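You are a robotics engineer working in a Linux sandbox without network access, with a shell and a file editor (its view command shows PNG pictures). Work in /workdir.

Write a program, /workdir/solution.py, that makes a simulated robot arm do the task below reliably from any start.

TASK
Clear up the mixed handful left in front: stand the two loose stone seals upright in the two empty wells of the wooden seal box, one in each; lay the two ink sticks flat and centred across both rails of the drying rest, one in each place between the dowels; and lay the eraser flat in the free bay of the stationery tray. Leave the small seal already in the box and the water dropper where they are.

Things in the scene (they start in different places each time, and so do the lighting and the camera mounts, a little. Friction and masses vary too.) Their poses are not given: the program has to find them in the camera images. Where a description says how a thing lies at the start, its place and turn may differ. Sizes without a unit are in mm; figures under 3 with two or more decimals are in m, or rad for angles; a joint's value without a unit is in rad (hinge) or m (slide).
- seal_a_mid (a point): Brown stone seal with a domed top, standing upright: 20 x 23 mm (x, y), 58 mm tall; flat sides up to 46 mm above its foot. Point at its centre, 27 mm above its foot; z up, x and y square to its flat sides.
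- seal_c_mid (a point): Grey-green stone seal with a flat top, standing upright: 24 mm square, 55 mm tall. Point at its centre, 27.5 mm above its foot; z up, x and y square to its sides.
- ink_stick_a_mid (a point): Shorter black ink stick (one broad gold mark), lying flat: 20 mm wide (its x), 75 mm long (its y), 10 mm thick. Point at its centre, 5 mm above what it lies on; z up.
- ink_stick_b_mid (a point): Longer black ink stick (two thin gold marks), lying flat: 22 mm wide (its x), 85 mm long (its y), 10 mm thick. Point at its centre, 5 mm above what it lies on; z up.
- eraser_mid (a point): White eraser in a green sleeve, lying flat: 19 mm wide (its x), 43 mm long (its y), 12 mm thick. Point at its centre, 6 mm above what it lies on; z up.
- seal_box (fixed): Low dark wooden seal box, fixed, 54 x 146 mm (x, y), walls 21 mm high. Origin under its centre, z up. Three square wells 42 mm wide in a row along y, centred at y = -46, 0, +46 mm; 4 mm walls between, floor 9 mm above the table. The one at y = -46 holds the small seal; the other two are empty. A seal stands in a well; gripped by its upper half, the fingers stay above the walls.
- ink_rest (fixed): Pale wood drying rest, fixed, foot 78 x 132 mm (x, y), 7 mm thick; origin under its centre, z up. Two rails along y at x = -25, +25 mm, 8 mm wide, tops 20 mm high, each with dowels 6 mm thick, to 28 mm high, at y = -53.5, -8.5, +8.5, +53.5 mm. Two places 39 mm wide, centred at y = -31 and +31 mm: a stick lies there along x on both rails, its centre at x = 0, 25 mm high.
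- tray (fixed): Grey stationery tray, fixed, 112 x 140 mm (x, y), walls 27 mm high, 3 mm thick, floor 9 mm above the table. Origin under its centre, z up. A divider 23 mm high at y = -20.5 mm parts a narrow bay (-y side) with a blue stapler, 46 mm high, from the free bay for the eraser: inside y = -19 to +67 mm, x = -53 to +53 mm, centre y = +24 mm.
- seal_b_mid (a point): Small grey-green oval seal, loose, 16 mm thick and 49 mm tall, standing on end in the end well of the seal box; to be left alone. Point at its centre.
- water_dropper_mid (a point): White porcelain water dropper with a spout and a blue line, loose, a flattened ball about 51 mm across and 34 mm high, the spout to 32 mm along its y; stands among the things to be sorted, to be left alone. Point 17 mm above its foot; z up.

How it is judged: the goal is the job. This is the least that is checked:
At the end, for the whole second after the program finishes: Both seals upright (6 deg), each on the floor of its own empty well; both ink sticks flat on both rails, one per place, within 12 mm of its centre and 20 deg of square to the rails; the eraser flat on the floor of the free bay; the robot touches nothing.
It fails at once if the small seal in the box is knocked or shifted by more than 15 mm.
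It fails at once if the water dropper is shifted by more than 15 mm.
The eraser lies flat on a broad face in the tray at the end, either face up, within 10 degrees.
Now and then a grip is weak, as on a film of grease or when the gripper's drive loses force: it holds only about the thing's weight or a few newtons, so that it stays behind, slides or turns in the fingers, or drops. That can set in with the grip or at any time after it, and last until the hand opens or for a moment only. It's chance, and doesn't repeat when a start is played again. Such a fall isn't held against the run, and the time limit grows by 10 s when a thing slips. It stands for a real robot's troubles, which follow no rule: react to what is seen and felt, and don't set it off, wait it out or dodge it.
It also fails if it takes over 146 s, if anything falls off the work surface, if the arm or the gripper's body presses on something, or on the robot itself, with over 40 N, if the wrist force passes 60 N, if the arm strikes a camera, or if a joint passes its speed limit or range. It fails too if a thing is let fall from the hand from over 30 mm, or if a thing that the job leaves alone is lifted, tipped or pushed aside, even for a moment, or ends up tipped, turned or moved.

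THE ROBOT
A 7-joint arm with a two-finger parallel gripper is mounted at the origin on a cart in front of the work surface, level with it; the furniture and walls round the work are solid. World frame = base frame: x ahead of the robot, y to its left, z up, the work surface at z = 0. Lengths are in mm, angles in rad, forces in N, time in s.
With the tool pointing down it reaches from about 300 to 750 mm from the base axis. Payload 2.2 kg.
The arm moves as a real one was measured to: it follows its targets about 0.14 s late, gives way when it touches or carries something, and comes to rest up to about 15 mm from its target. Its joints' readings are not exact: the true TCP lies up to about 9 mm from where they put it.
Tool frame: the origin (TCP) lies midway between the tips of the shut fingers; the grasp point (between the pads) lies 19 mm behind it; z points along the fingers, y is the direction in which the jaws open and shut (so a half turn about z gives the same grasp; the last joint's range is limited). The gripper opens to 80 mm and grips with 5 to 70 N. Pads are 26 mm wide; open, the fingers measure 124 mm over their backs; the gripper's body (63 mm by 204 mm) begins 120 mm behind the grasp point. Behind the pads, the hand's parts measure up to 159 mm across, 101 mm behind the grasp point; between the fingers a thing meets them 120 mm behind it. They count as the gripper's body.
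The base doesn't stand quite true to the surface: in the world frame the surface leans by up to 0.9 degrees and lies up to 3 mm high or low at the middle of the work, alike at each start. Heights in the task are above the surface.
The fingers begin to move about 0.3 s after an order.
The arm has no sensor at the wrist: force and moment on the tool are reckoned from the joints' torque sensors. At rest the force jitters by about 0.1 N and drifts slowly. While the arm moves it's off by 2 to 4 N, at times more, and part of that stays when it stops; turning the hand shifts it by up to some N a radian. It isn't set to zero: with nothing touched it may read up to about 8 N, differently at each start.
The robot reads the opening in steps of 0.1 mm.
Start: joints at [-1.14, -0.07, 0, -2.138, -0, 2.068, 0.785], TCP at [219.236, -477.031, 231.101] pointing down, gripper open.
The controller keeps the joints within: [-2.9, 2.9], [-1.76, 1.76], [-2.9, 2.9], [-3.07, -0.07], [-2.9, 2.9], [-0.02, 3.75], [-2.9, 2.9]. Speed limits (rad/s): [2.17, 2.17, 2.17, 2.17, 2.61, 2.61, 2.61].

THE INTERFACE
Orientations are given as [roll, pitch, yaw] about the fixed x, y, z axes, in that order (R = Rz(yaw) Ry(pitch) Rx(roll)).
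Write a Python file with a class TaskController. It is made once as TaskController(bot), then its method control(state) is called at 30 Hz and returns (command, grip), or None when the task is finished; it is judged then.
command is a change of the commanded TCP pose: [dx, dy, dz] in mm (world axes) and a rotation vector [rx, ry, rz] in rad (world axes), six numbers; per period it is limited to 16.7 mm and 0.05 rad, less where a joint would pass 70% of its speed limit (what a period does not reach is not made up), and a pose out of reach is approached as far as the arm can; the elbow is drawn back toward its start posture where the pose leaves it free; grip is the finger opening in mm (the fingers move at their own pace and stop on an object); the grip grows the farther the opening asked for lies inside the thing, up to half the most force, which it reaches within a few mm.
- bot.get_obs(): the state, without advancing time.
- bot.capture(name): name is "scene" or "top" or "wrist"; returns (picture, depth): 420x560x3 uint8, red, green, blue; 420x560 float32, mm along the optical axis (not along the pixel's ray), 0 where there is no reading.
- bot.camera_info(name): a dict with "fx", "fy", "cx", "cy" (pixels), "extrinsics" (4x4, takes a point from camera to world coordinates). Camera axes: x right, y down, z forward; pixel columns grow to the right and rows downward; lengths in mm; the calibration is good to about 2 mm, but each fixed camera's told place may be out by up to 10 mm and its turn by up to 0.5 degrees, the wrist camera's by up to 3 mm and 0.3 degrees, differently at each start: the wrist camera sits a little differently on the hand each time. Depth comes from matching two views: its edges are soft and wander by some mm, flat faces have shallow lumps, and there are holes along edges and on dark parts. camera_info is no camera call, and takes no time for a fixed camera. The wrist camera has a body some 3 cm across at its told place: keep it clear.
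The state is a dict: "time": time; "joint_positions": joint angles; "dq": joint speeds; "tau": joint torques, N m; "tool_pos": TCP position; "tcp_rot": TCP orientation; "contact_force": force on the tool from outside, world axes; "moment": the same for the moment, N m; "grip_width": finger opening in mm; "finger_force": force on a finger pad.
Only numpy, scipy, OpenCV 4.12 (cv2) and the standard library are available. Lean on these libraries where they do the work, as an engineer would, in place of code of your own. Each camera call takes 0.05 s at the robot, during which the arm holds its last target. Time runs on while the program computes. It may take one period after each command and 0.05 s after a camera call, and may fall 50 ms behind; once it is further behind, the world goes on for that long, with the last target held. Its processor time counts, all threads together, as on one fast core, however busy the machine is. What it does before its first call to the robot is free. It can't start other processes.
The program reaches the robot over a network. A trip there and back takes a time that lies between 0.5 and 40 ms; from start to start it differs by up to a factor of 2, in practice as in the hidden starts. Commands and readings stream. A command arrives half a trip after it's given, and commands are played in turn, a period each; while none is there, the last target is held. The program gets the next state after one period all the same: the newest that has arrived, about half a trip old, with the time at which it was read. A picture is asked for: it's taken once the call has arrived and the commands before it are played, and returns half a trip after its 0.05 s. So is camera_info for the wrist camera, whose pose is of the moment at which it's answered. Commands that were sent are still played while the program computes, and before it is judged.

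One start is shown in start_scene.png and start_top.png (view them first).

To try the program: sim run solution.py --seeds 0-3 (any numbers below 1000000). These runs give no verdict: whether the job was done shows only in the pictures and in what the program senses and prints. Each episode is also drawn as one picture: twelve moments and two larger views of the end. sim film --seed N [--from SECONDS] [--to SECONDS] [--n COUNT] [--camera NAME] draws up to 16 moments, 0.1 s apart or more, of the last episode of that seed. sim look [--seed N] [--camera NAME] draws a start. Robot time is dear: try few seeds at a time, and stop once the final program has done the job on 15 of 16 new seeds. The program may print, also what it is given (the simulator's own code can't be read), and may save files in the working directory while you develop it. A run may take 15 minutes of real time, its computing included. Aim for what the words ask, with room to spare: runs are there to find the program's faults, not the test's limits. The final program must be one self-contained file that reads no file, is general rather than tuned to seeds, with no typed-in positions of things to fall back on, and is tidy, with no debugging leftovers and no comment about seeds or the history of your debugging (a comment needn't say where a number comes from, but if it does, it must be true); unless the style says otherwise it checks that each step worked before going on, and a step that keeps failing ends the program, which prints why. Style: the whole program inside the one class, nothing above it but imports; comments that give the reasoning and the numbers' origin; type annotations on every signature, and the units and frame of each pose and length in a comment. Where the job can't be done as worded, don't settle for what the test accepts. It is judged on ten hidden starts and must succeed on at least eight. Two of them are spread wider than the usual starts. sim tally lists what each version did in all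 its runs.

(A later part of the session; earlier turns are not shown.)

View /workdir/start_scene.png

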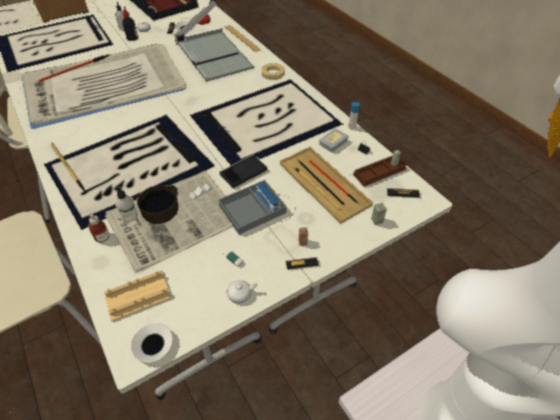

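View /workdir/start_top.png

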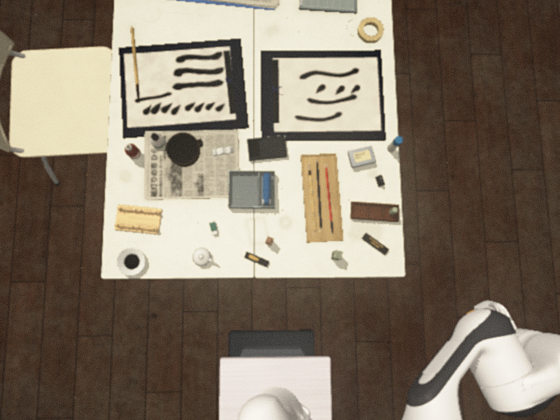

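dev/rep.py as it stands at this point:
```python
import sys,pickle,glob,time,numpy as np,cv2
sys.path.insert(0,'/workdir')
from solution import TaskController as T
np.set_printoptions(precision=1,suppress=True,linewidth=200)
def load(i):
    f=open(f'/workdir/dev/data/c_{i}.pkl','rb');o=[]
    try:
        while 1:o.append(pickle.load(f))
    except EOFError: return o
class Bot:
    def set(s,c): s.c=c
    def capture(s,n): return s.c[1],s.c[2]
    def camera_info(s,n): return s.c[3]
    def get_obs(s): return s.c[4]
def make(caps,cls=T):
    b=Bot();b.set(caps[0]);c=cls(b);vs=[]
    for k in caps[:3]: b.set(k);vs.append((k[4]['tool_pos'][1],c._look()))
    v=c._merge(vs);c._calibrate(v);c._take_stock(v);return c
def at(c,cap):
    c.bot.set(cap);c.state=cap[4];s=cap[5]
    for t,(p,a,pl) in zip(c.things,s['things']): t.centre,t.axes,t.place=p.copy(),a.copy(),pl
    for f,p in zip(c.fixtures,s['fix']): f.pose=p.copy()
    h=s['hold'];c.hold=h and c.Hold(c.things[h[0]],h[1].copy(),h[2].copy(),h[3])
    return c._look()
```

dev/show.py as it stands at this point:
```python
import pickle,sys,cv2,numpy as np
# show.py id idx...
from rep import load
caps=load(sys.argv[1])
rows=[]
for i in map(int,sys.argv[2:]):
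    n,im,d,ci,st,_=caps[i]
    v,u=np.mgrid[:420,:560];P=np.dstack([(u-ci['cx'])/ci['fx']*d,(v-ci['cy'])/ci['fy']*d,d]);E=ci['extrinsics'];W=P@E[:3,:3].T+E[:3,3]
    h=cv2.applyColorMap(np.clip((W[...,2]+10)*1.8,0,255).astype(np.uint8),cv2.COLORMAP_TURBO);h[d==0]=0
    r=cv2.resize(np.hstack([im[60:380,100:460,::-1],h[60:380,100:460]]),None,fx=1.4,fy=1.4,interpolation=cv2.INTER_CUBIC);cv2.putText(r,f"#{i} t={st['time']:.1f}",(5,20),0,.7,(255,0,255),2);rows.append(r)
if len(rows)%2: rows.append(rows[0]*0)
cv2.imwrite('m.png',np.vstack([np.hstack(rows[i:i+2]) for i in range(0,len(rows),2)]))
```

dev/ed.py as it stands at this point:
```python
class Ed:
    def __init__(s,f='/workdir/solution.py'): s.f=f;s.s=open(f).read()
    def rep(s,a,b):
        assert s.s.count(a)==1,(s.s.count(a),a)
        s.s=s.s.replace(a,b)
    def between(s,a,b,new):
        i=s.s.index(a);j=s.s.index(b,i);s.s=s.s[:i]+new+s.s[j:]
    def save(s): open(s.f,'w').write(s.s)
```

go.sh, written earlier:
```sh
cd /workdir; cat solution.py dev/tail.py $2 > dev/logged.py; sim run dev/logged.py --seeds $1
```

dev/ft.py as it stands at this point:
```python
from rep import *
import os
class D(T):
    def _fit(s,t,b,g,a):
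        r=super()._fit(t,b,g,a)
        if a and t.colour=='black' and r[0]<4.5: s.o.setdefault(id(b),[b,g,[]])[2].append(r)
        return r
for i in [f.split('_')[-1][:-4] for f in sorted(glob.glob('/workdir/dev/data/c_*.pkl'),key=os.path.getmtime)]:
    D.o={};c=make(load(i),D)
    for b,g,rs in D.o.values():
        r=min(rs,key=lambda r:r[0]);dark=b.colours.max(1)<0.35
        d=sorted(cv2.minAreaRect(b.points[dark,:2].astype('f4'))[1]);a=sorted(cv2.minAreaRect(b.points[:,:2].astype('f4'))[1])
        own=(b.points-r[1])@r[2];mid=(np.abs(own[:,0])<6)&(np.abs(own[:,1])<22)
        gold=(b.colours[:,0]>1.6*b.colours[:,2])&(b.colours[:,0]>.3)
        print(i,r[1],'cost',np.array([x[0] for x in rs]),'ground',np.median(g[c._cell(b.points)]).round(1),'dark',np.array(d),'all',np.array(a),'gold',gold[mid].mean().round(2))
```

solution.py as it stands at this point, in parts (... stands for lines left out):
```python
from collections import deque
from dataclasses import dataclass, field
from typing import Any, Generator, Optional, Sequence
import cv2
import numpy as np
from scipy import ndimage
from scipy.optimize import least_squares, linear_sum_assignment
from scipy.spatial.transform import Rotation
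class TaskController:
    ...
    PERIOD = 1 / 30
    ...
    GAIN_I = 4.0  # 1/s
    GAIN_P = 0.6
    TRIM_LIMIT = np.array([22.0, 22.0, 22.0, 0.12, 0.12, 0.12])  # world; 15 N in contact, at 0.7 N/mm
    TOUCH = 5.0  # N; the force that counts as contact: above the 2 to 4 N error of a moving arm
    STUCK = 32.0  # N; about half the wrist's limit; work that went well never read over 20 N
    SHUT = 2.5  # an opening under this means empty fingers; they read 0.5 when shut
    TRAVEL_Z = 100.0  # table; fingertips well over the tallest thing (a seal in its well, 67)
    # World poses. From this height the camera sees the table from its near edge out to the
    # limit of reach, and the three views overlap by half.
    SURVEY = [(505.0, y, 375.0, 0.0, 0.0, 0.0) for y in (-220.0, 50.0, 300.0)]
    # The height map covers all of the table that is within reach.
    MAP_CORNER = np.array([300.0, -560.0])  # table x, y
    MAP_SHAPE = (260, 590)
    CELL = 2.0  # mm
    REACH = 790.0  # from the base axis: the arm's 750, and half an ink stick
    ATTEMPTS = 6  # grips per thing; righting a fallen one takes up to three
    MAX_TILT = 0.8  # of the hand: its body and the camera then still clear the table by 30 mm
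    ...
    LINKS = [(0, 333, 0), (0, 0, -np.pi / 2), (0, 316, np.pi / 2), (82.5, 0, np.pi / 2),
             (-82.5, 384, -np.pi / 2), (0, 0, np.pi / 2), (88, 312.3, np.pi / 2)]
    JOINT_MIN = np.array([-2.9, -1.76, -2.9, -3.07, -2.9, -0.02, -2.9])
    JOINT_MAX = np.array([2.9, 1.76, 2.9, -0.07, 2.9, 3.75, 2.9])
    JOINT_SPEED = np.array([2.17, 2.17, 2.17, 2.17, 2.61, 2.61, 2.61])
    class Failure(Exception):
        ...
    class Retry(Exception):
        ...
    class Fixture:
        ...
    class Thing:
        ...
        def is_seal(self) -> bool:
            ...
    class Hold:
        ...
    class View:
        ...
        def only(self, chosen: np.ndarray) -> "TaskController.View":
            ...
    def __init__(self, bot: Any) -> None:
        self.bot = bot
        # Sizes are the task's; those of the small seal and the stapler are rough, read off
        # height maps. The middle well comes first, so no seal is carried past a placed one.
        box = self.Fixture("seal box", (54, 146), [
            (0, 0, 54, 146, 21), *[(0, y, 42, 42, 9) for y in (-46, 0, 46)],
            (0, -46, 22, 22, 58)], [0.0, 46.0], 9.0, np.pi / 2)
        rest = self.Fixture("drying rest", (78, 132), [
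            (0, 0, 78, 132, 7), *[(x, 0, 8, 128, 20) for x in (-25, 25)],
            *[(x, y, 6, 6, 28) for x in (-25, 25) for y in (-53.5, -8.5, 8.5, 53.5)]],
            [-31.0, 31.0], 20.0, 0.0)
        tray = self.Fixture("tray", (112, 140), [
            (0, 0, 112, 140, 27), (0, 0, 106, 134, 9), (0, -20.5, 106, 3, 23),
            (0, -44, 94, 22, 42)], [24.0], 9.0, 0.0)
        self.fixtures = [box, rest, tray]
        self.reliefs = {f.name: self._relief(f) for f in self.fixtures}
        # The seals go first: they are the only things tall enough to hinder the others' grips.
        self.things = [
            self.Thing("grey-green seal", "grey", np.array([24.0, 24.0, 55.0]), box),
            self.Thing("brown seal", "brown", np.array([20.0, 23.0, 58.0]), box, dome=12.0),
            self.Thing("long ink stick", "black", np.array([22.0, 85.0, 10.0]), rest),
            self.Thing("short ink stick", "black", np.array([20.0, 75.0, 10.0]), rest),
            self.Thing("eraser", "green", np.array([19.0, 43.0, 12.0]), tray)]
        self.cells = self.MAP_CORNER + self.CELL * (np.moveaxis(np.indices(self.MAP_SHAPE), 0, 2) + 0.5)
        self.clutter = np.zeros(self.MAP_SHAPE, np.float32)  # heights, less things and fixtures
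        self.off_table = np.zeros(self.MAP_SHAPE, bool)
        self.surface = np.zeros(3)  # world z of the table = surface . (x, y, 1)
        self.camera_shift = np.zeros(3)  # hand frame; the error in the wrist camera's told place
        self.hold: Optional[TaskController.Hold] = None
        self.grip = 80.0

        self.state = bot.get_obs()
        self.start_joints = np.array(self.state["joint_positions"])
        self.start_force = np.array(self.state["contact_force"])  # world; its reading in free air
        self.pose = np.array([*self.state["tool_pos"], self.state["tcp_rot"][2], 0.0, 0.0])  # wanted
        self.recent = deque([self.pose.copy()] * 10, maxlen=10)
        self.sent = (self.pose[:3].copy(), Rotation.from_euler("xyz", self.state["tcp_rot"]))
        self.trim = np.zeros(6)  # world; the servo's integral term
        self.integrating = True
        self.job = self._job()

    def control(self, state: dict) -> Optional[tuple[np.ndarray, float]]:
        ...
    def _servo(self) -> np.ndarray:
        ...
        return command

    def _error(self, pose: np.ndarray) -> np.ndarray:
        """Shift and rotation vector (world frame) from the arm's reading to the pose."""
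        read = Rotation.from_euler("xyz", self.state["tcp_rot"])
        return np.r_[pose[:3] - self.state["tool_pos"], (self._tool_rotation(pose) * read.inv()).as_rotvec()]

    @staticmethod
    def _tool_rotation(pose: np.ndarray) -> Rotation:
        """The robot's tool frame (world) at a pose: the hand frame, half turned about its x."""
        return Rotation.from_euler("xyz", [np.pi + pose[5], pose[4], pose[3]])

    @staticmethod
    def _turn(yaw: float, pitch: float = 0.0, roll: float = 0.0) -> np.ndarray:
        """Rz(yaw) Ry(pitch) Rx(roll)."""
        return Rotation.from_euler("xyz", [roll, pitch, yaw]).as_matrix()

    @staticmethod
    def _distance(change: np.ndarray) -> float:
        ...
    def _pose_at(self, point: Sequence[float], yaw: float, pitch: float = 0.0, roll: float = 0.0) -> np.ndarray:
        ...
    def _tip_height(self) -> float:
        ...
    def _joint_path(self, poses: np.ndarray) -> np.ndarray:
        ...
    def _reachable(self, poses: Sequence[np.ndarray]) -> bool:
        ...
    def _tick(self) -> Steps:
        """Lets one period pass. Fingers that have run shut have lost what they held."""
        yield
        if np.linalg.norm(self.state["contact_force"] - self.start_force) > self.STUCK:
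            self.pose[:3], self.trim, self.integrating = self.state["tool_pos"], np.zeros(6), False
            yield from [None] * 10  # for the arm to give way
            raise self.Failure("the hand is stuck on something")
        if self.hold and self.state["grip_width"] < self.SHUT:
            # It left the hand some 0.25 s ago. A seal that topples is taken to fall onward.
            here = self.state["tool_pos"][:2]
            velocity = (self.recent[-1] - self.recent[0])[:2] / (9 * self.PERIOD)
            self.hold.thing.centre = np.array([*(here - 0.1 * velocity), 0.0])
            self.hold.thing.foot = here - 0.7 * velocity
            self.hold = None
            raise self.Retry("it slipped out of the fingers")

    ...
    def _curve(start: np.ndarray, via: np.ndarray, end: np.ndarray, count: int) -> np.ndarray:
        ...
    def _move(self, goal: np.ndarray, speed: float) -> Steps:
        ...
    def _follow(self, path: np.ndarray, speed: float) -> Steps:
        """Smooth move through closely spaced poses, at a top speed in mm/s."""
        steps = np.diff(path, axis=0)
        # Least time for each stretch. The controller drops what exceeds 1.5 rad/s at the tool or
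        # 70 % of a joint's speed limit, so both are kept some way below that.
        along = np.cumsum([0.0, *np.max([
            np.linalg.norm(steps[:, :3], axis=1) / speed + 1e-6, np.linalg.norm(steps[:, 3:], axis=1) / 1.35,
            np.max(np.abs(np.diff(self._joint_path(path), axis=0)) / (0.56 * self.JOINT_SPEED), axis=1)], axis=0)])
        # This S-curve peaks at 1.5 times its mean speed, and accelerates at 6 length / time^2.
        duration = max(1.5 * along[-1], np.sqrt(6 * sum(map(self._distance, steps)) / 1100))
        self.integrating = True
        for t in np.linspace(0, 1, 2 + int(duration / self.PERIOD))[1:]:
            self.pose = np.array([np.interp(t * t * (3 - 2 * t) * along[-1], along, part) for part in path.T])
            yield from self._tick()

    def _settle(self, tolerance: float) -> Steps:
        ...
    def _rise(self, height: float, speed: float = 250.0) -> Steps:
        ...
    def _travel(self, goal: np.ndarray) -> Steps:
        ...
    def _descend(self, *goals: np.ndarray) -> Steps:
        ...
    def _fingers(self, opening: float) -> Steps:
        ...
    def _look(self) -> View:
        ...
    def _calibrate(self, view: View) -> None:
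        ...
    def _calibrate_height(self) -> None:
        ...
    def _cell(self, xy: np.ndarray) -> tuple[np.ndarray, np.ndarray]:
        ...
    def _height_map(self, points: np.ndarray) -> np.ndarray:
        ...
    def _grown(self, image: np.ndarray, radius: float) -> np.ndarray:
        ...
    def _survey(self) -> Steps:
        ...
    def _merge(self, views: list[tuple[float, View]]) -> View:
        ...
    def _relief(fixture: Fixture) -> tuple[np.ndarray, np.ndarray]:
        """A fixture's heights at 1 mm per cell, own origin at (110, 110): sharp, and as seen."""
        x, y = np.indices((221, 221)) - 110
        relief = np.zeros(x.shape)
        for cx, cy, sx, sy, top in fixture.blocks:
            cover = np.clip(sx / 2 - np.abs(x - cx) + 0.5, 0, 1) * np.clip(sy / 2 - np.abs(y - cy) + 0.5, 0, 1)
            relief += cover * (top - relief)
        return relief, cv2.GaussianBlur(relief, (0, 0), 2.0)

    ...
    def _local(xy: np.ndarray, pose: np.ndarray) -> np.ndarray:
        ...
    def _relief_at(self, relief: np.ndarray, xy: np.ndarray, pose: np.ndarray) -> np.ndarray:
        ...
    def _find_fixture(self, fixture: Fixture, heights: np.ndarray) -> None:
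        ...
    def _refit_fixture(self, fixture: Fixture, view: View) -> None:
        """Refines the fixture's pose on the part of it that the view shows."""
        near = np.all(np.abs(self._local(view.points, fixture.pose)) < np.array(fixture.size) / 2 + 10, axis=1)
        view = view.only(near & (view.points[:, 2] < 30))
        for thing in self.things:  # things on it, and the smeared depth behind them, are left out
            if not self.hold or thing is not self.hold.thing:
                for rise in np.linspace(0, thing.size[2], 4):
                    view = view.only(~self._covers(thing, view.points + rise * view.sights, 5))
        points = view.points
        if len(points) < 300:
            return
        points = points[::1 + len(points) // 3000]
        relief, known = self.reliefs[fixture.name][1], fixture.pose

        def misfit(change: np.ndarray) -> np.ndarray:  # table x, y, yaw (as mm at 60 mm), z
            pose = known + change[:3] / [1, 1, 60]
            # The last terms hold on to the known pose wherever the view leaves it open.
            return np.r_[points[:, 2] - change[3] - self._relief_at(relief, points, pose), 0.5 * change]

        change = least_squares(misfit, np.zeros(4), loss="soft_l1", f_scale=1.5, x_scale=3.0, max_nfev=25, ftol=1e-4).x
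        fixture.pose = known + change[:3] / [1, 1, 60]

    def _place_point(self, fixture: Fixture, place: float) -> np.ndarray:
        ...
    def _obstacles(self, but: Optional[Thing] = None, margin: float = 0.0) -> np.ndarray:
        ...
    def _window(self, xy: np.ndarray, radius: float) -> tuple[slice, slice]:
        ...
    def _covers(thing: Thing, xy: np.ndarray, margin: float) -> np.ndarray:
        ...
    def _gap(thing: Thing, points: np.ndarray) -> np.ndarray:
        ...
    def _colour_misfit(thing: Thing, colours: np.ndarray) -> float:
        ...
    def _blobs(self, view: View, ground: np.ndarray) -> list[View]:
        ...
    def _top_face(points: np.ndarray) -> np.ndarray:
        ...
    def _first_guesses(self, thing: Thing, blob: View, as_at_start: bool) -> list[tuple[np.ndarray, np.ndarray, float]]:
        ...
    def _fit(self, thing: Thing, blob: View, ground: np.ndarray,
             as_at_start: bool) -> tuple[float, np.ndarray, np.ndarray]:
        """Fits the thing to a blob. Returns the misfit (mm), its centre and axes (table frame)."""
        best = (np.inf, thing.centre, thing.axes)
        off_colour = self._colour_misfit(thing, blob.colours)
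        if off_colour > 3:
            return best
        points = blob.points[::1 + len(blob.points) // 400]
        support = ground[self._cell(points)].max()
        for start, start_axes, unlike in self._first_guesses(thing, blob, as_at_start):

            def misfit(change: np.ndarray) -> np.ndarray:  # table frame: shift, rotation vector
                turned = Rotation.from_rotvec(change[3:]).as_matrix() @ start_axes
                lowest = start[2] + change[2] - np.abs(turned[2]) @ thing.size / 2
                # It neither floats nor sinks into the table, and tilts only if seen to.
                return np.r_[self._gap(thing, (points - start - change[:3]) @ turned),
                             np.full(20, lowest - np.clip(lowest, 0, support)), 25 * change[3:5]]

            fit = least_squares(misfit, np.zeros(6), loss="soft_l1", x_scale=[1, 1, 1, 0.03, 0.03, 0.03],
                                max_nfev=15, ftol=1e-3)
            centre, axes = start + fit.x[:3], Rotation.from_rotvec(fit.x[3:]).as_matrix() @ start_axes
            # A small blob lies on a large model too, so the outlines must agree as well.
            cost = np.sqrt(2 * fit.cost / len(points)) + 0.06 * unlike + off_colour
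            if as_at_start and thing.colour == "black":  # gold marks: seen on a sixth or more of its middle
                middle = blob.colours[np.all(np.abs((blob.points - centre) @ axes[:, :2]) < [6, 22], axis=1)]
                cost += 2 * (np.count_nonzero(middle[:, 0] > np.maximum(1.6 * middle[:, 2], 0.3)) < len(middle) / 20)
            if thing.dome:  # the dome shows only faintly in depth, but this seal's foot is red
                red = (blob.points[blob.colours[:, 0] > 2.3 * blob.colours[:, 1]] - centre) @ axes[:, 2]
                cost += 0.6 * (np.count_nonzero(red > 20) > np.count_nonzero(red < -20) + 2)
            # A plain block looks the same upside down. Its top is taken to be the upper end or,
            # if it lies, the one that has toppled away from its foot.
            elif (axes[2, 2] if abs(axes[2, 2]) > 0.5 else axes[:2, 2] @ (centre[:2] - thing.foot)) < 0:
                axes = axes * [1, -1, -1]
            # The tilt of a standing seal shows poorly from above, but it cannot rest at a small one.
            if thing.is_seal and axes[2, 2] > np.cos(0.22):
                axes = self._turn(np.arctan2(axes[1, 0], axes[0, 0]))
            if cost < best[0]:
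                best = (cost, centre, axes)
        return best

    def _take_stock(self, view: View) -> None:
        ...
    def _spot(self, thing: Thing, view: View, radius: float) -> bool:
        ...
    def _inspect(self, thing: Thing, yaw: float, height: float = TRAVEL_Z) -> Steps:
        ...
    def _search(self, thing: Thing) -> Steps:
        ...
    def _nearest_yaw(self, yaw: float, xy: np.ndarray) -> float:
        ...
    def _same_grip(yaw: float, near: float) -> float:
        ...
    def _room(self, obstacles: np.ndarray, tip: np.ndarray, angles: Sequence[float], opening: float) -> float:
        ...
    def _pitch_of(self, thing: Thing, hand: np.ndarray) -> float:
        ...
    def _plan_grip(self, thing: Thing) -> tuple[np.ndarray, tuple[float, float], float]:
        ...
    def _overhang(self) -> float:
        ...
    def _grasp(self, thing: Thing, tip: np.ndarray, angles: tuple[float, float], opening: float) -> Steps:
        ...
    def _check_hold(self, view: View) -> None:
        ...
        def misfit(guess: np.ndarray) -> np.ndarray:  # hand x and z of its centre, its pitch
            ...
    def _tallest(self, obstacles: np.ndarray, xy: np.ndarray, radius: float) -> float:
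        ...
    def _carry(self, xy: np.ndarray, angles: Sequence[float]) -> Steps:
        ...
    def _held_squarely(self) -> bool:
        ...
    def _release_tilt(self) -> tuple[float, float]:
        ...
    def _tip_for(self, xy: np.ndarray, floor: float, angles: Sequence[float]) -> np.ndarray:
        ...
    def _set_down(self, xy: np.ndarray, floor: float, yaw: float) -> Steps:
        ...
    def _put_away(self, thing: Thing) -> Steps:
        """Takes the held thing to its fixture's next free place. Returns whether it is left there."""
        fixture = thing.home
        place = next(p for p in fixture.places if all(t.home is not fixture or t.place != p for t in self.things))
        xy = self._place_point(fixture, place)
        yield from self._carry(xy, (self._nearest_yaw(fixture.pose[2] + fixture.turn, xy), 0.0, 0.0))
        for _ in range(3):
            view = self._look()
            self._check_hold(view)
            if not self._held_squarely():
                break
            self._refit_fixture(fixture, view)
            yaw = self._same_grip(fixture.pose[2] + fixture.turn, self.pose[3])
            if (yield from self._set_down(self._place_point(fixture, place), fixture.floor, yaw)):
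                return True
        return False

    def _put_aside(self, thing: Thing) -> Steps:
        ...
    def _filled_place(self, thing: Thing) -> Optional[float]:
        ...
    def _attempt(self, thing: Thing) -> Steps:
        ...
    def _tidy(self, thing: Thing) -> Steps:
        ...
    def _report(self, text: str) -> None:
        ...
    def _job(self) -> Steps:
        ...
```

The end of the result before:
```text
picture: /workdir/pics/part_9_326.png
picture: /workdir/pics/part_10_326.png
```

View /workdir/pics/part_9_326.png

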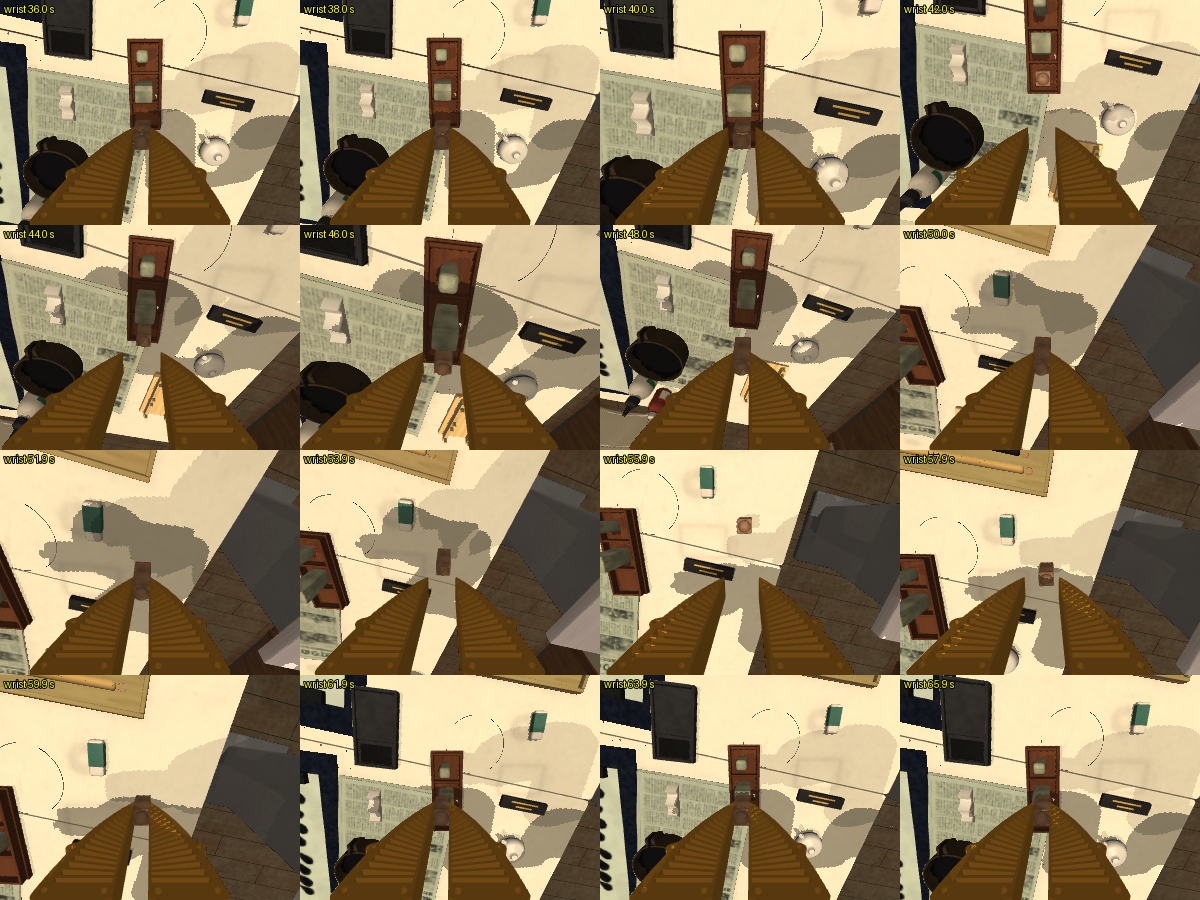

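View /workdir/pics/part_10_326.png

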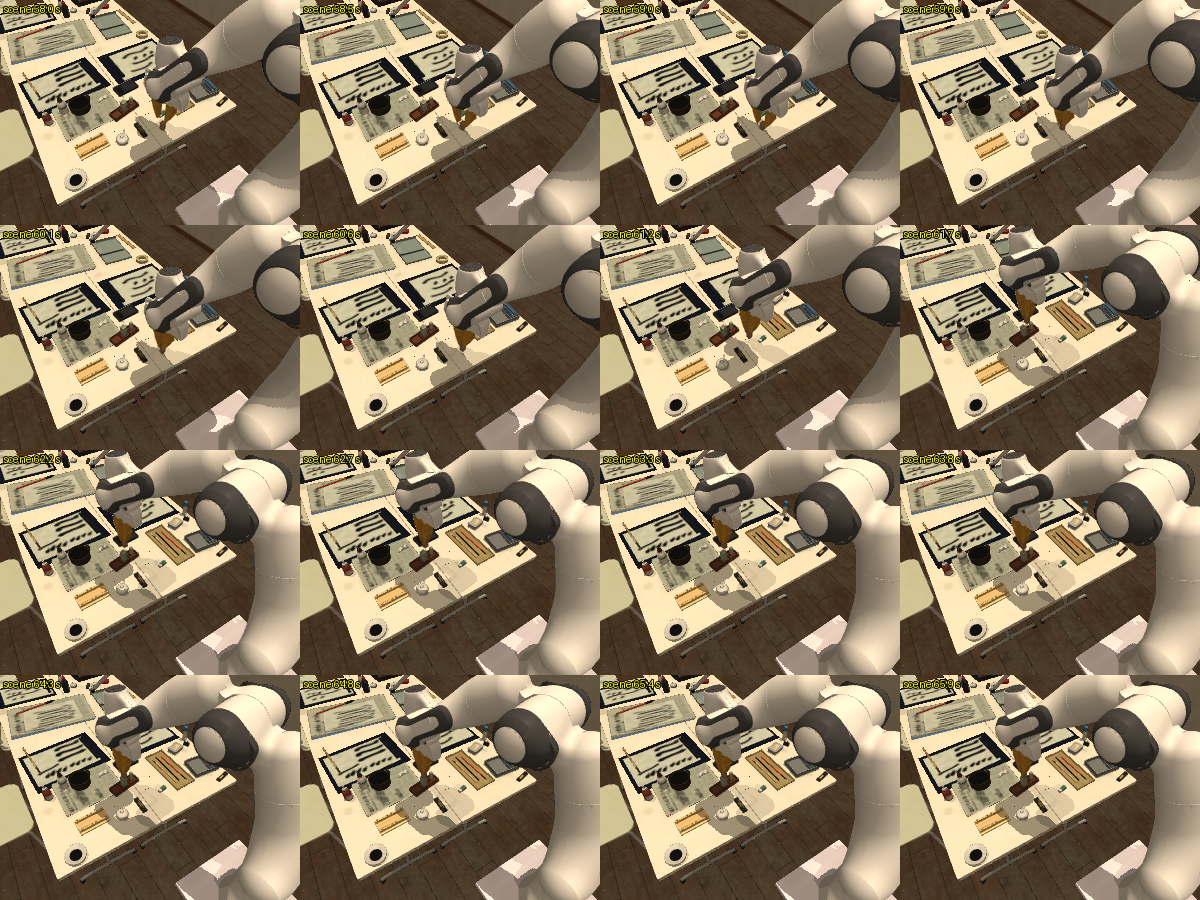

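```bash
cd /workdir && bash dev/go.sh 326 | head -48
```

```text
seed 326: ran (104.44 s, 3.4 s of it while the program computed)
  peaks (forces smoothed over 0.04 s; joint_speed as a share of its limit): {'wrist_N': 7.65, 'joint_speed': 0.56}
  printed:
    log 19050
    [11.2] #3 spot grey-green seal True [442.  314.9  27.9] d [-2.1  6.4  0.7] tilt 0.0 local [-152.1  267.7] -14
    [11.2]   grip room 99.0 open 44 off [0. 0. 2.] [-1.1  0. ]
    [13.8]   descend [-0.4 -0.7  0.4] dF -1.0 open 44
    [15.3] #4 hold [ 0.1  0.  -1.4] 0.0 -> [-1.   0.  -2.2] 0.9 w 21.9 F 35.0
    [19.3] #5 hold [-1.   0.  -2.2] 0.9 -> [-1.1  0.  -2.3] 0.9 w 21.9 F 35.0
    [19.3]   refit seal box [-2.5  6.8 -0.2]
    [22.3]   descend [ 0.2 -0.   0.9] dF 1.7 open 0
    [24.9] #6 spot grey-green seal True [648.7  94.4  36.7] d [ 1.5 -0.1  0.2] tilt 0.0 local [0.7 1.5] -1
    [28.2] #7 spot brown seal True [ 439.1 -209.8   28.5] d [4.7 7.  0.9] tilt 0.0 local [-268.6 -251.4] -30
    [28.2]   grip room 99.0 open 40 off [0. 0. 2.] [-108.3    0. ]
    [31.5]   descend [-1.2  0.8  0.7] dF -0.9 open 40
    [33.2] #8 hold [ 0.5  0.  -1.7] 0.0 -> [-0.2  0.  -2.4] 1.3 w 17.7 F 35.0
    [37.1] #9 hold [-0.2  0.  -2.4] 1.3 -> [-0.3  0.  -2.5] 1.4 w 17.7 F 35.0
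    [37.1]   refit seal box [0.1 1.5 0.2]
    [39.3]   descend [-1.  -0.2  0.2] dF 1.7 open 0
    [41.6] #10 spot brown seal True [639.  137.6  37.2] d [ 0.5 -1.6 -0.8] tilt 0.0 local [-0.2 52.8] -1
    [41.6] #10 spot grey-green seal True [650.3  90.4  37.7] d [ 1.6 -4.   1. ] tilt 17.7 local [0.7 7.4] -1
    [42.8] #11 spot grey-green seal True [648.4  97.7  36.6] d [-2.   7.3 -1.1] tilt 0.0 local [0.3 1.7] 3
    [45.0] #12 spot long ink stick True [504.8  89.    5.4] d [-2.4  8.1  0.3] tilt 0.5 local [ 52.  208.5] -2
    [45.0]   grip room 28.3 open 42 off [ 0.   0.  -2.7] [0.1 0. ]
    [48.3]   descend [-0.9 -0.2 -3. ] dF 6.8 open 42
    [48.3]   camera [ 0.  -2.5  0.3]
    [50.0] #13 hold [-0.5 -0.   4.5] 0.1 -> [-1.   0.   3.7] -0.0 w 19.9 F 12.1
    [52.5] #14 hold [-1.   0.   3.7] -0.0 -> [-0.7  0.   3.7] -0.0 w 19.9 F 12.1
    [52.5]   refit drying rest [-3.8  3.9 -0.5]
    [54.9]   descend [1.3 0.6 0.6] dF 2.5 open 0
    [57.5] #15 spot long ink stick True [546.2 335.   25.3] d [2.4 0.6 0.3] tilt 0.6 local [ -1.4 -31.3] 0
    [61.4] #16 spot short ink stick True [ 436.4 -346.6    5. ] d [ 1.2  5.2 -0. ] tilt 0.2 local [128.4 646.8] 12
    [61.4]   grip room 17.1 open 40 off [ 0.   0.  -2.5] [-76.   0.]
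    [64.8]   descend [-0.5  0.3 -2.7] dF 6.9 open 40
    [64.8]   camera [ 0.  -2.5  0.5]
    66.1 s: short ink stick: it slipped out of the fingers
    [67.8] #17 spot short ink stick True [ 441.4 -347.6    5. ] d [0.9 2.3 5. ] tilt 0.3 local [123.4 647.9] 11
    [68.9] #18 spot short ink stick True [ 441. -346.    5.] d [-0.4  1.5  0.1] tilt 0.4 local [123.8 646.4] 14
    [68.9]   grip room 12.6 open 40 off [ 0.   0.  -2.5] [-74.4   0. ]
    [72.7]   descend [ 0.2 -0.1 -3.5] dF 5.7 open 40
    [72.7]   camera [ 0.  -2.5  1.4]
    [74.7] #19 hold [-1.6  0.   4.5] -0.2 -> [-3.   0.   2.9] -0.5 w 15.8 F 35.0
    [80.0] #20 hold [-3.   0.   2.9] -0.5 -> [-4.   0.   2.9] -0.7 w 15.8 F 35.0
    [80.0]   refit drying rest [-1.8  0.2  0.1]
    [82.2]   descend [-0.9 -0.5  0.3] dF 2.5 open 0
    [84.7] #21 spot short ink stick True [546.  273.3  24.8] d [ 1.   0.4 -0.2] tilt 0.9 local [ 0.4 30.5] 0
    [84.7] #21 spot long ink stick True [546.  334.9  25.3] d [-0.2 -0.1 -0. ] tilt 0.9 local [ -1.3 -31. ] 0
    [88.2] #22 spot eraser True [529.8 -49.    6.5] d [-2.8  3.5  0.5] tilt 1.0 local [-45.9 265.1] 19
```

```bash
cd /workdir && export PYTHONPATH=dev:$PYTHONPATH && cat > dev/tl.py <<'E'
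from rep import *
import solution,os
src=open('solution.py').read().replace("            # The tilt of a standing seal","            self.raw.append((cost,np.degrees(np.arccos(np.clip(abs(axes[2,2]),0,1))),centre))\n            # The tilt of a standing seal")
exec(src,solution.__dict__)
class D(solution.TaskController): raw=[]
for i in [f.split('_')[-1][:-4] for f in sorted(glob.glob('/workdir/dev/data/c_*.pkl'),key=os.path.getmtime)]:
    caps=load(i)
    if len(caps)<5: continue
    c=make(caps,D);out=[]
    for k,cap in enumerate(caps[3:],3):
        if cap[5]['hold'] or cap[4]['tool_pos'][2]>150: continue
        for ti in (0,1):
            cam=np.array(cap[3]['extrinsics'])[:2,3]
            if np.linalg.norm(cap[5]['things'][ti][0][:2]-cam)>85: continue
            v=at(c,cap);t=c.things[ti];c.raw=[];p=t.home.pose.copy()
            if c._spot(t,v,60):
                r=min([r for r in c.raw if np.linalg.norm(r[2]-t.centre)<1e-6],key=lambda r:r[0]);inbox=np.linalg.norm(t.centre[:2]-p[:2])<80
                out.append(f"{k}{'GB'[ti]}{'*' if inbox else ''}:{r[1]:.0f}"+(f"(d{np.linalg.norm(t.home.pose[:2]-p[:2]):.0f})" if inbox else ''))
    print(i,*out)
E
python3 dev/tl.py; python3 dev/show.py 19050 9 10 11 6; cp m.png m1.png; python3 dev/bl.py 19050:10:0 19050:10:1 | tail -40
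```

View /workdir/m1.png

View /workdir/m.png

```text
1371 3G:3 6G*:1(d0) 7B:5 10G*:1(d1) 10B*:3(d1)
6267 3G:1 6G*:1(d1) 7B:4 10G*:0(d1) 10B*:4(d1) 19G*:1(d2)
5448 3G:2 6G*:1(d3) 7B:4 10G*:2(d2) 10B*:6(d2)
9165 19B:3 21B*:6(d0)
4192 3G:2
15886 3G:1 6G*:0(d2) 7B:4 10B:90 13B:5 14B:4 17G*:0(d1) 17B*:5(d1)
3278 3G:1 6G:90 9G:2 10G:2 13G*:2(d1) 14B:4 17G*:1(d1) 17B*:6(d1)
33817 3G:1 6G*:1(d3) 7B:2 10G*:1(d0) 10B:90 13G*:1(d1) 13B:3 14B:2 17G*:1(d1) 17B*:4(d1)
17282 3G:1 6G*:1(d0) 7B:4 10G*:0(d1) 10B*:6(d1)
6677 3G:2 6G*:2(d4) 7B:3 10G*:1(d2) 10B*:5(d2)
5884
642 3G:2 6G*:1(d2) 7B:4 9B:2 12G*:11(d5) 12B*:4(d5)
5269 3G:1 6G*:2(d1) 7B:2 10G*:2(d1) 10B*:3(d1)
19050 3G:5 6G*:2(d2) 7B:2 10G*:14(d8) 10B*:4(d8) 11G*:1(d13) 11B*:3(d13)
19050:10:0
 blob 2025 [649.9  90.2  51. ] 0.0
    1.54 1.22 [-0.1  0.2  1. ] [650.7  90.8  37.2] 5
    1.54 1.22 [-0.1  0.2  1. ] [650.7  90.8  37.2] 5
    3.18 1.32 [-0.1  0.3  1. ] [650.4  90.7  37.8] 31
    3.18 1.32 [-0.1  0.3  1. ] [650.4  90.7  37.8] 31
    3.51 1.65 [-0.2  0.7  0.7] [651.4  85.6  42.3] 31
    3.51 1.65 [-0.2  0.7  0.7] [651.4  85.6  42.3] 31
 blob 602 [749.3 222.1  37.8] 5.402580448726063
 blob 839 [770.9  68.   12. ] 2.128415300546448
    5.7 1.74 [1.  0.1 0. ] [770.5  64.7  -1. ] 31
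    5.7 1.74 [1.  0.1 0. ] [770.5  64.7  -1. ] 31
 blob 1784 [767.3 145.9  14. ] 0.0
    2.72 1.85 [-0.1  1.  -0. ] [772.8 148.9   3.3] 14
    2.72 1.85 [-0.1  1.  -0. ] [772.8 148.9   3.3] 14
    2.71 1.86 [-0.1  1.   0. ] [772.6 148.9   3.1] 14
    2.71 1.86 [-0.1  1.   0. ] [772.6 148.9   3.1] 14
True [650.7  90.8  37.2]
19050:10:1
 blob 977 [638.6 135.9  48.9] 0.0
    0.94 0.84 [0. 0. 1.] [639.  137.6  37.2] 2
    1.03 0.76 [0. 0. 1.] [639.  137.1  37.2] 4
    2.41 0.9 [0. 0. 1.] [639.1 137.6  37.2] 25
    2.34 0.83 [0. 0. 1.] [639.2 137.2  37.2] 25
 blob 602 [749.3 222.1  37.8] 0.0
    2.06 1.06 [0. 0. 1.] [749.8 231.3  31.1] 17
    2.56 1.21 [0. 0. 1.] [750.2 232.2  31.2] 23
 blob 839 [770.9  68.   12. ] 2.722668516948063
    6.23 1.73 [1.  0.2 0. ] [767.4  72.9   2.7] 30
    6.27 1.76 [-1.  -0.2  0. ] [769.7  73.3   2.6] 30
 blob 1784 [767.3 145.9  14. ] 2.1949610761444474
    4.57 1.85 [-0.2  1.   0. ] [771.2 151.7   6.9] 9
    4.55 1.91 [-0.2  1.   0.1] [770.4 151.8   6.2] 7
    4.59 1.87 [ 0.1 -1.   0.1] [772.6 145.4   6.9] 9
    4.58 1.94 [ 0.1 -1.   0.1] [771.5 145.    6.4] 7
    4.54 1.86 [-0.2  1.   0. ] [770.9 151.9   6.8] 8
    4.46 1.92 [-0.2  1.   0.1] [770.4 151.8   6.2] 6
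    4.57 1.89 [ 0.1 -1.   0. ] [772.4 144.8   6.6] 8
    4.49 1.96 [ 0.1 -1.   0.1] [771.3 144.9   6.3] 6
True [639.  137.6  37.2]
```

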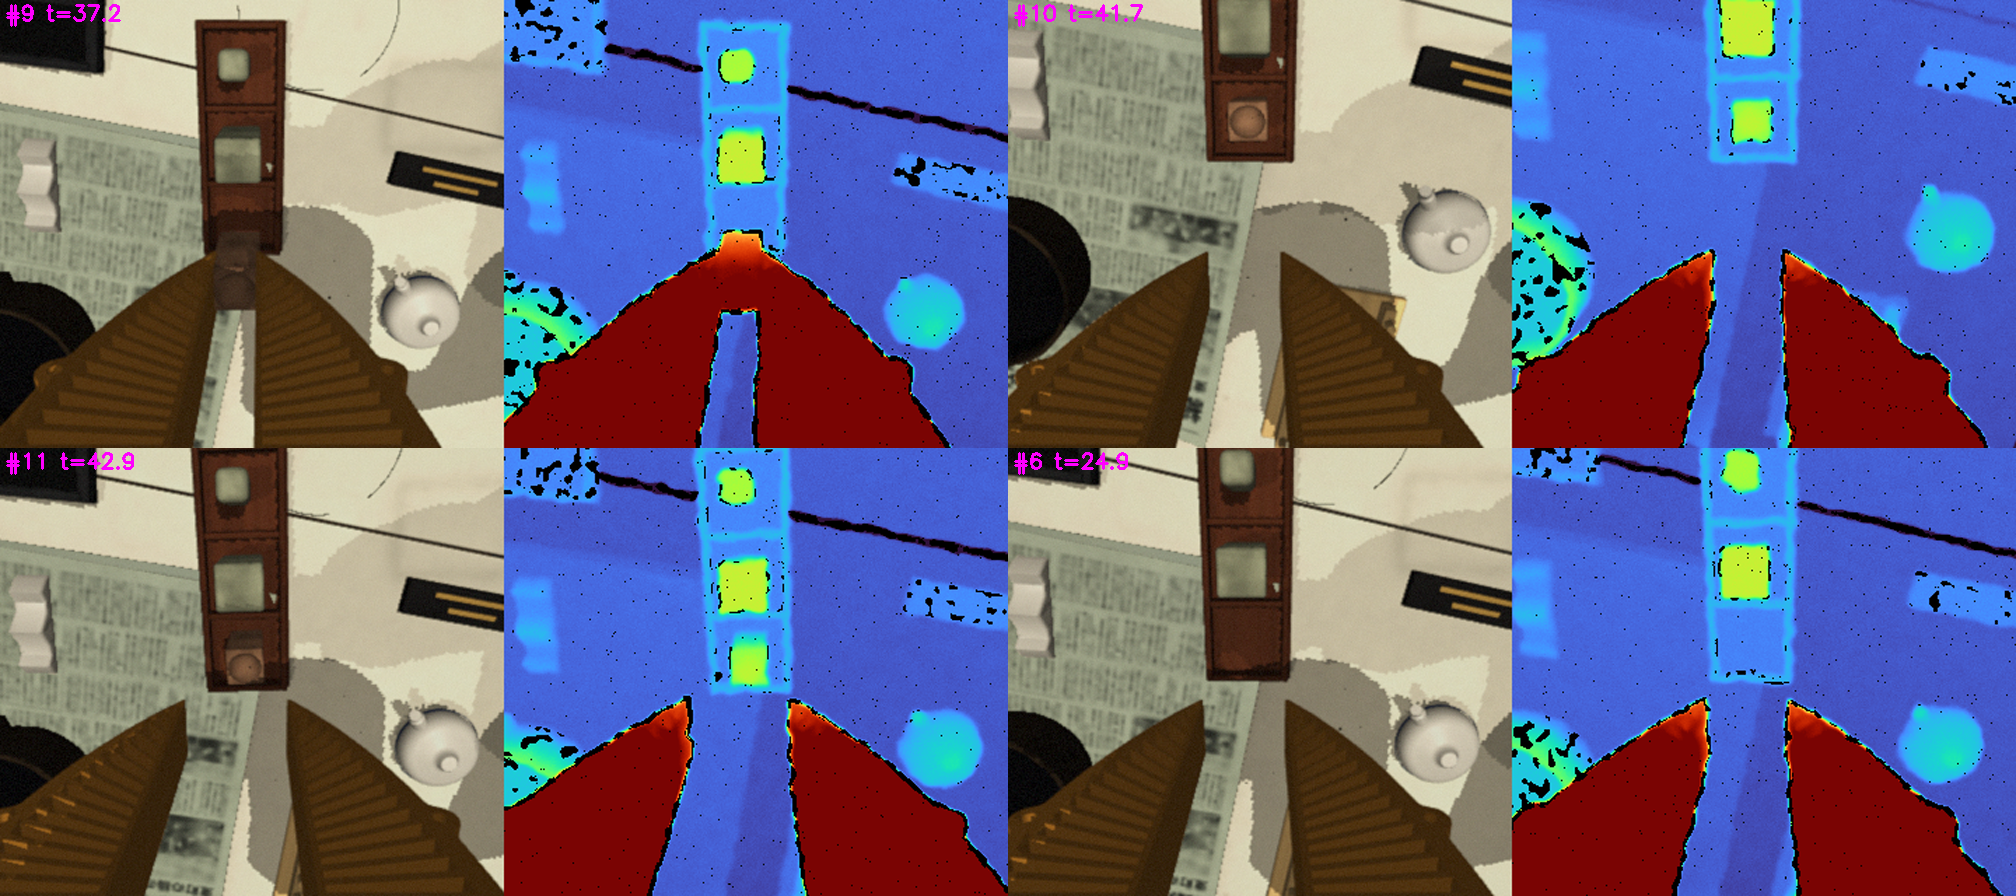

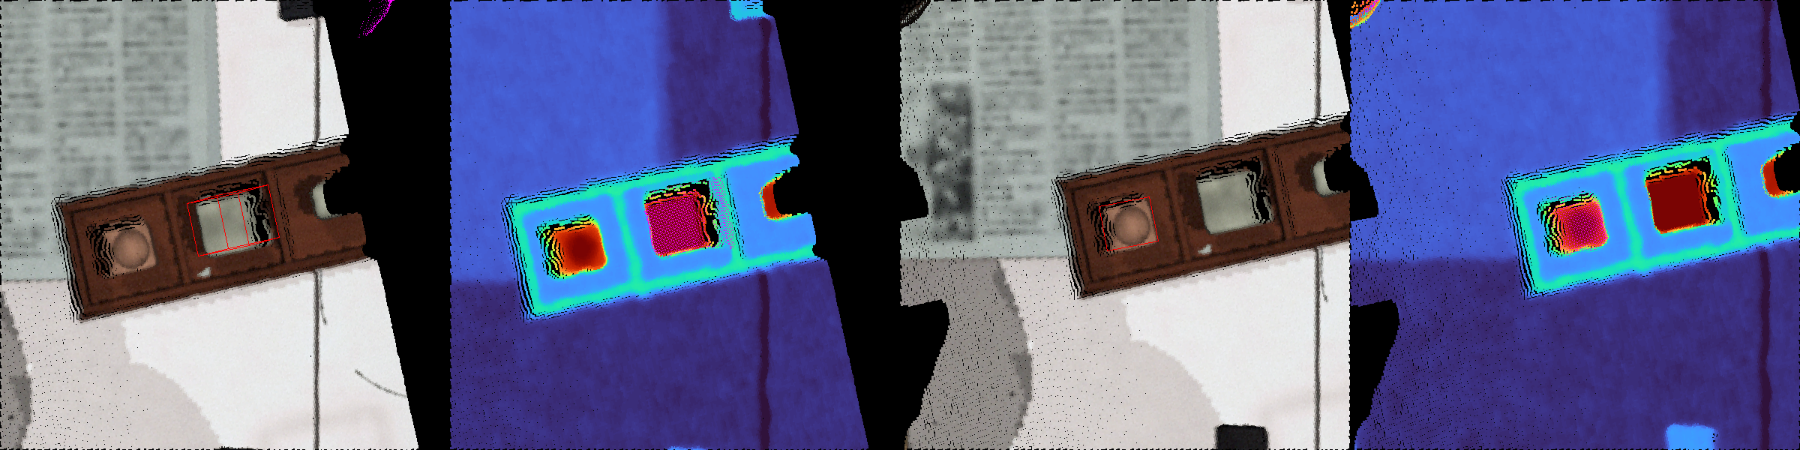

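```bash
cd /workdir && export PYTHONPATH=dev:$PYTHONPATH && cat > dev/ls.py <<'E'
from rep import *
ims=[]
for i,k in ((19050,10),(19050,11),(642,12),(6677,6)):
    caps=load(i);c=make(caps);view=at(c,caps[k]);f=c.fixtures[0]
    near=np.all(np.abs(c._local(view.points,f.pose))<np.array(f.size)/2+10,axis=1);view=view.only(near&(view.points[:,2]<30))
    for t in c.things:
        for rise in np.linspace(0,t.size[2],4): view=view.only(~c._covers(t,view.points+rise*view.sights,5))
    p=view.points;rel=c.reliefs[f.name][1];cs=[]
    for dy in range(-12,13,2):
        pose=f.pose+np.r_[c._turn(f.pose[2])[:2,1]*dy,0];r=p[:,2]-c._relief_at(rel,p,pose);r-=np.median(r);cs.append(np.mean(np.sqrt(1+(r/1.5)**2)-1)*10)
    print(i,k,np.array(cs))
    l=c._local(p,f.pose);r=p[:,2]-c._relief_at(rel,p,f.pose);im=np.zeros((680,640,3),np.uint8)
    for val,off in ((p[:,2]*8+10,160),(128+r*10,480)):
        col=cv2.applyColorMap(np.clip(val,0,255).astype(np.uint8),cv2.COLORMAP_TURBO)[:,0]
        for a in range(4):
            for b in range(4): im[(338+l[:,1]*4).astype(int)+a,(off+l[:,0]*4).astype(int)+b]=col
    ims.append(im)
cv2.imwrite('m.png',np.vstack([np.hstack(ims[:2]),np.hstack(ims[2:])]))
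E
python3 dev/ls.py
```

View /workdir/m.png

```text
19050 10 [14.5 14.6 14.8 15.2 16.7 18.3 20.2 23.6 27.2 30.  31.7 32.4 31.9]
19050 11 [43.2 42.2 40.1 37.5 35.2 33.2 31.  28.3 25.1 21.6 18.1 15.6 13.9]
642 12 [15.9 16.6 16.9 16.8 17.  19.1 22.4 26.9 31.  34.  36.  36.6 35.9]
6677 6 [22.8 20.6 17.8 15.2 13.2 14.1 17.8 21.7 25.  27.5 29.5 31.7 33.5]
```

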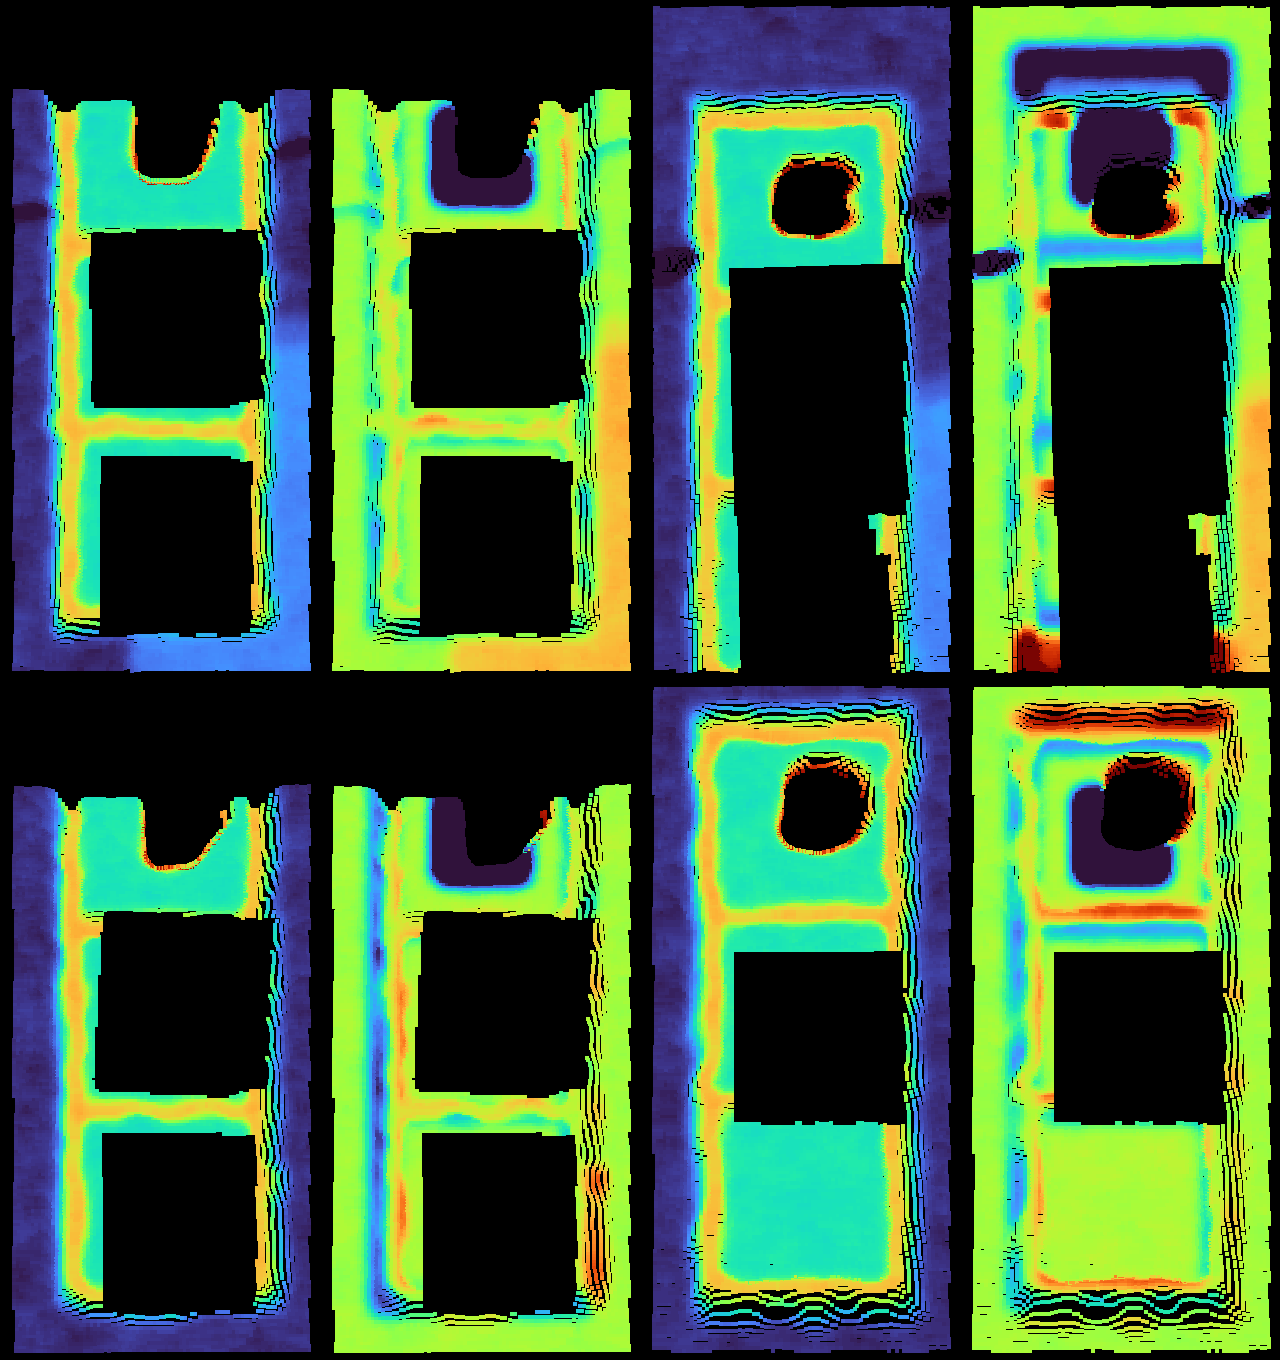

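```bash
cd /workdir && export PYTHONPATH=dev:$PYTHONPATH && cp solution.py dev/v_320.py && python3 - <<'E'
from ed import Ed
e=Ed()
e.rep('''        """A fixture's heights at 1 mm per cell, own origin at (110, 110): sharp, and as seen."""
        x, y = np.indices((221, 221)) - 110
        relief = np.zeros(x.shape)
''','''        """A fixture's heights at 1 mm per cell, own origin at (110, 110): sharp, and empty as seen."""
        x, y = np.indices((221, 221)) - 110
        relief = empty = np.zeros(x.shape)
''')
e.rep('''            relief += cover * (top - relief)
        return relief, cv2.GaussianBlur(relief, (0, 0), 2.0)''','''            relief = relief + cover * (top - relief)
            empty = relief if top < self.TALL else empty
        return relief, cv2.GaussianBlur(empty, (0, 0), 2.0)''')
e.rep('''    @staticmethod
    def _relief(fixture: Fixture)''','''    def _relief(self, fixture: Fixture)''')
e.rep('''        view = view.only(near & (view.points[:, 2] < 30))
''','''        # The small seal and the stapler may sit anywhere in their bays, so they tell nothing.
        view = view.only(near)
        view = view.only(self._grown(self._height_map(view.points), 4)[self._cell(view.points)] < self.TALL)
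''')
e.rep('''    # World poses. From''','''    TALL = 33.0  # table; over the fixtures' own parts (28), under the stapler and the small seal
    # World poses. From''')
e.rep('''        place = next(p for p in fixture.places if all(t.home is not fixture or t.place != p for t in self.things))
''','''        # A neighbour blocks its place even if it lies there badly.
        others = [other.centre[:2] for other in self.things if other is not thing and other.home is fixture]
        place = next(p for p in fixture.places
                     if all(np.linalg.norm(xy - self._place_point(fixture, p)) > 22 for xy in others))
''')
e.rep('''        if np.linalg.norm(self.state["contact_force"] - self.start_force) > self.STUCK:
''','''        # A sudden stop makes the reading leap for a moment, so the force has to last.
        pressed = np.linalg.norm(self.state["contact_force"] - self.start_force) > self.STUCK
        self.pressed_for = self.pressed_for + self.PERIOD if pressed else 0.0
        if self.pressed_for > 0.2:
''')
e.rep('''        self.integrating = True
        self.job''','''        self.integrating = True
        self.pressed_for = 0.0  # s
        self.job''')
e.save()
E
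cat > dev/rc.py <<'E'
from rep import *
import v_320,os
res={}
for i in [f.split('_')[-1][:-4] for f in sorted(glob.glob('/workdir/dev/data/c_*.pkl'),key=os.path.getmtime)]:
    caps=load(i)
    if len(caps)<5: continue
    for name,cls in (('old',v_320.TaskController),('new',T)):
        c=make(caps,cls);ref={}
        for k,cap in enumerate(caps[3:],3):
            if cap[4]['tool_pos'][2]>190: continue
            v=at(c,cap);cam=np.array(cap[3]['extrinsics'])[:2,3]
            for j,f in enumerate(c.fixtures):
                if np.linalg.norm(f.pose[:2]-cam)<(150 if c.hold else 90):
                    if j in ref: f.pose=ref[j].copy()
                    c._refit_fixture(f,v);c._refit_fixture(f,v)
                    if j in ref: res.setdefault((name,f.name),[]).append(np.r_[c._local(f.pose,ref[j]),(f.pose[2]-ref[j][2])*57])
                    else: ref[j]=f.pose.copy()
for k,v in sorted(res.items()): v=np.abs(v);print(k,len(v),'mean',v.mean(0),'max',v.max(0))
E
python3 dev/rc.py; python3 dev/tl.py
```

```text
('new', 'drying rest') 56 mean [1.3 1.  0.2] max [4.3 3.6 2.6]
('new', 'seal box') 67 mean [1.1 1.7 0.2] max [3.6 5.8 1.2]
('new', 'tray') 34 mean [1.9 1.4 0.8] max [20.4 16.7 14.6]
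('old', 'drying rest') 56 mean [1.3 1.  0.2] max [4.3 3.6 2.6]
('old', 'seal box') 67 mean [1.1 2.1 0.3] max [ 3.7 11.7  1.9]
('old', 'tray') 34 mean [1.8 2.5 1. ] max [20.2 17.9 14.4]
1371 3G:3 6G*:1(d0) 7B:5 10G*:1(d1) 10B*:3(d1)
6267 3G:1 6G*:1(d1) 7B:4 10G*:0(d1) 10B*:4(d1) 19G*:2(d2)
5448 3G:2 6G*:1(d3) 7B:4 10G*:2(d1) 10B*:6(d1)
9165 19B:3 21B*:5(d1)
4192 3G:2
15886 3G:1 6G*:0(d2) 7B:4 10B:90 13B:5 14B:4 17G*:1(d1) 17B*:5(d1)
3278 3G:1 6G:90 9G:2 10G:2 13G*:2(d1) 14B:4 17G*:1(d1) 17B*:6(d1)
33817 3G:1 6G*:1(d3) 7B:2 10G*:1(d1) 10B:90 13G*:0(d2) 13B:3 14B:2 17G*:1(d1) 17B*:4(d1)
17282 3G:1 6G*:1(d1) 7B:4 10G*:0(d1) 10B*:6(d1)
6677 3G:2 6G*:2(d3) 7B:3 10G*:1(d2) 10B*:5(d2)
5884
642 3G:2 6G*:1(d1) 7B:4 9B:2 12G*:1(d2) 12B*:5(d2)
5269 3G:1 6G*:2(d2) 7B:2 10G*:1(d1) 10B*:3(d1)
19050 3G:5 6G*:2(d2) 7B:2 10G*:1(d1) 10B*:4(d1) 11G*:1(d14) 11B*:3(d14)
```

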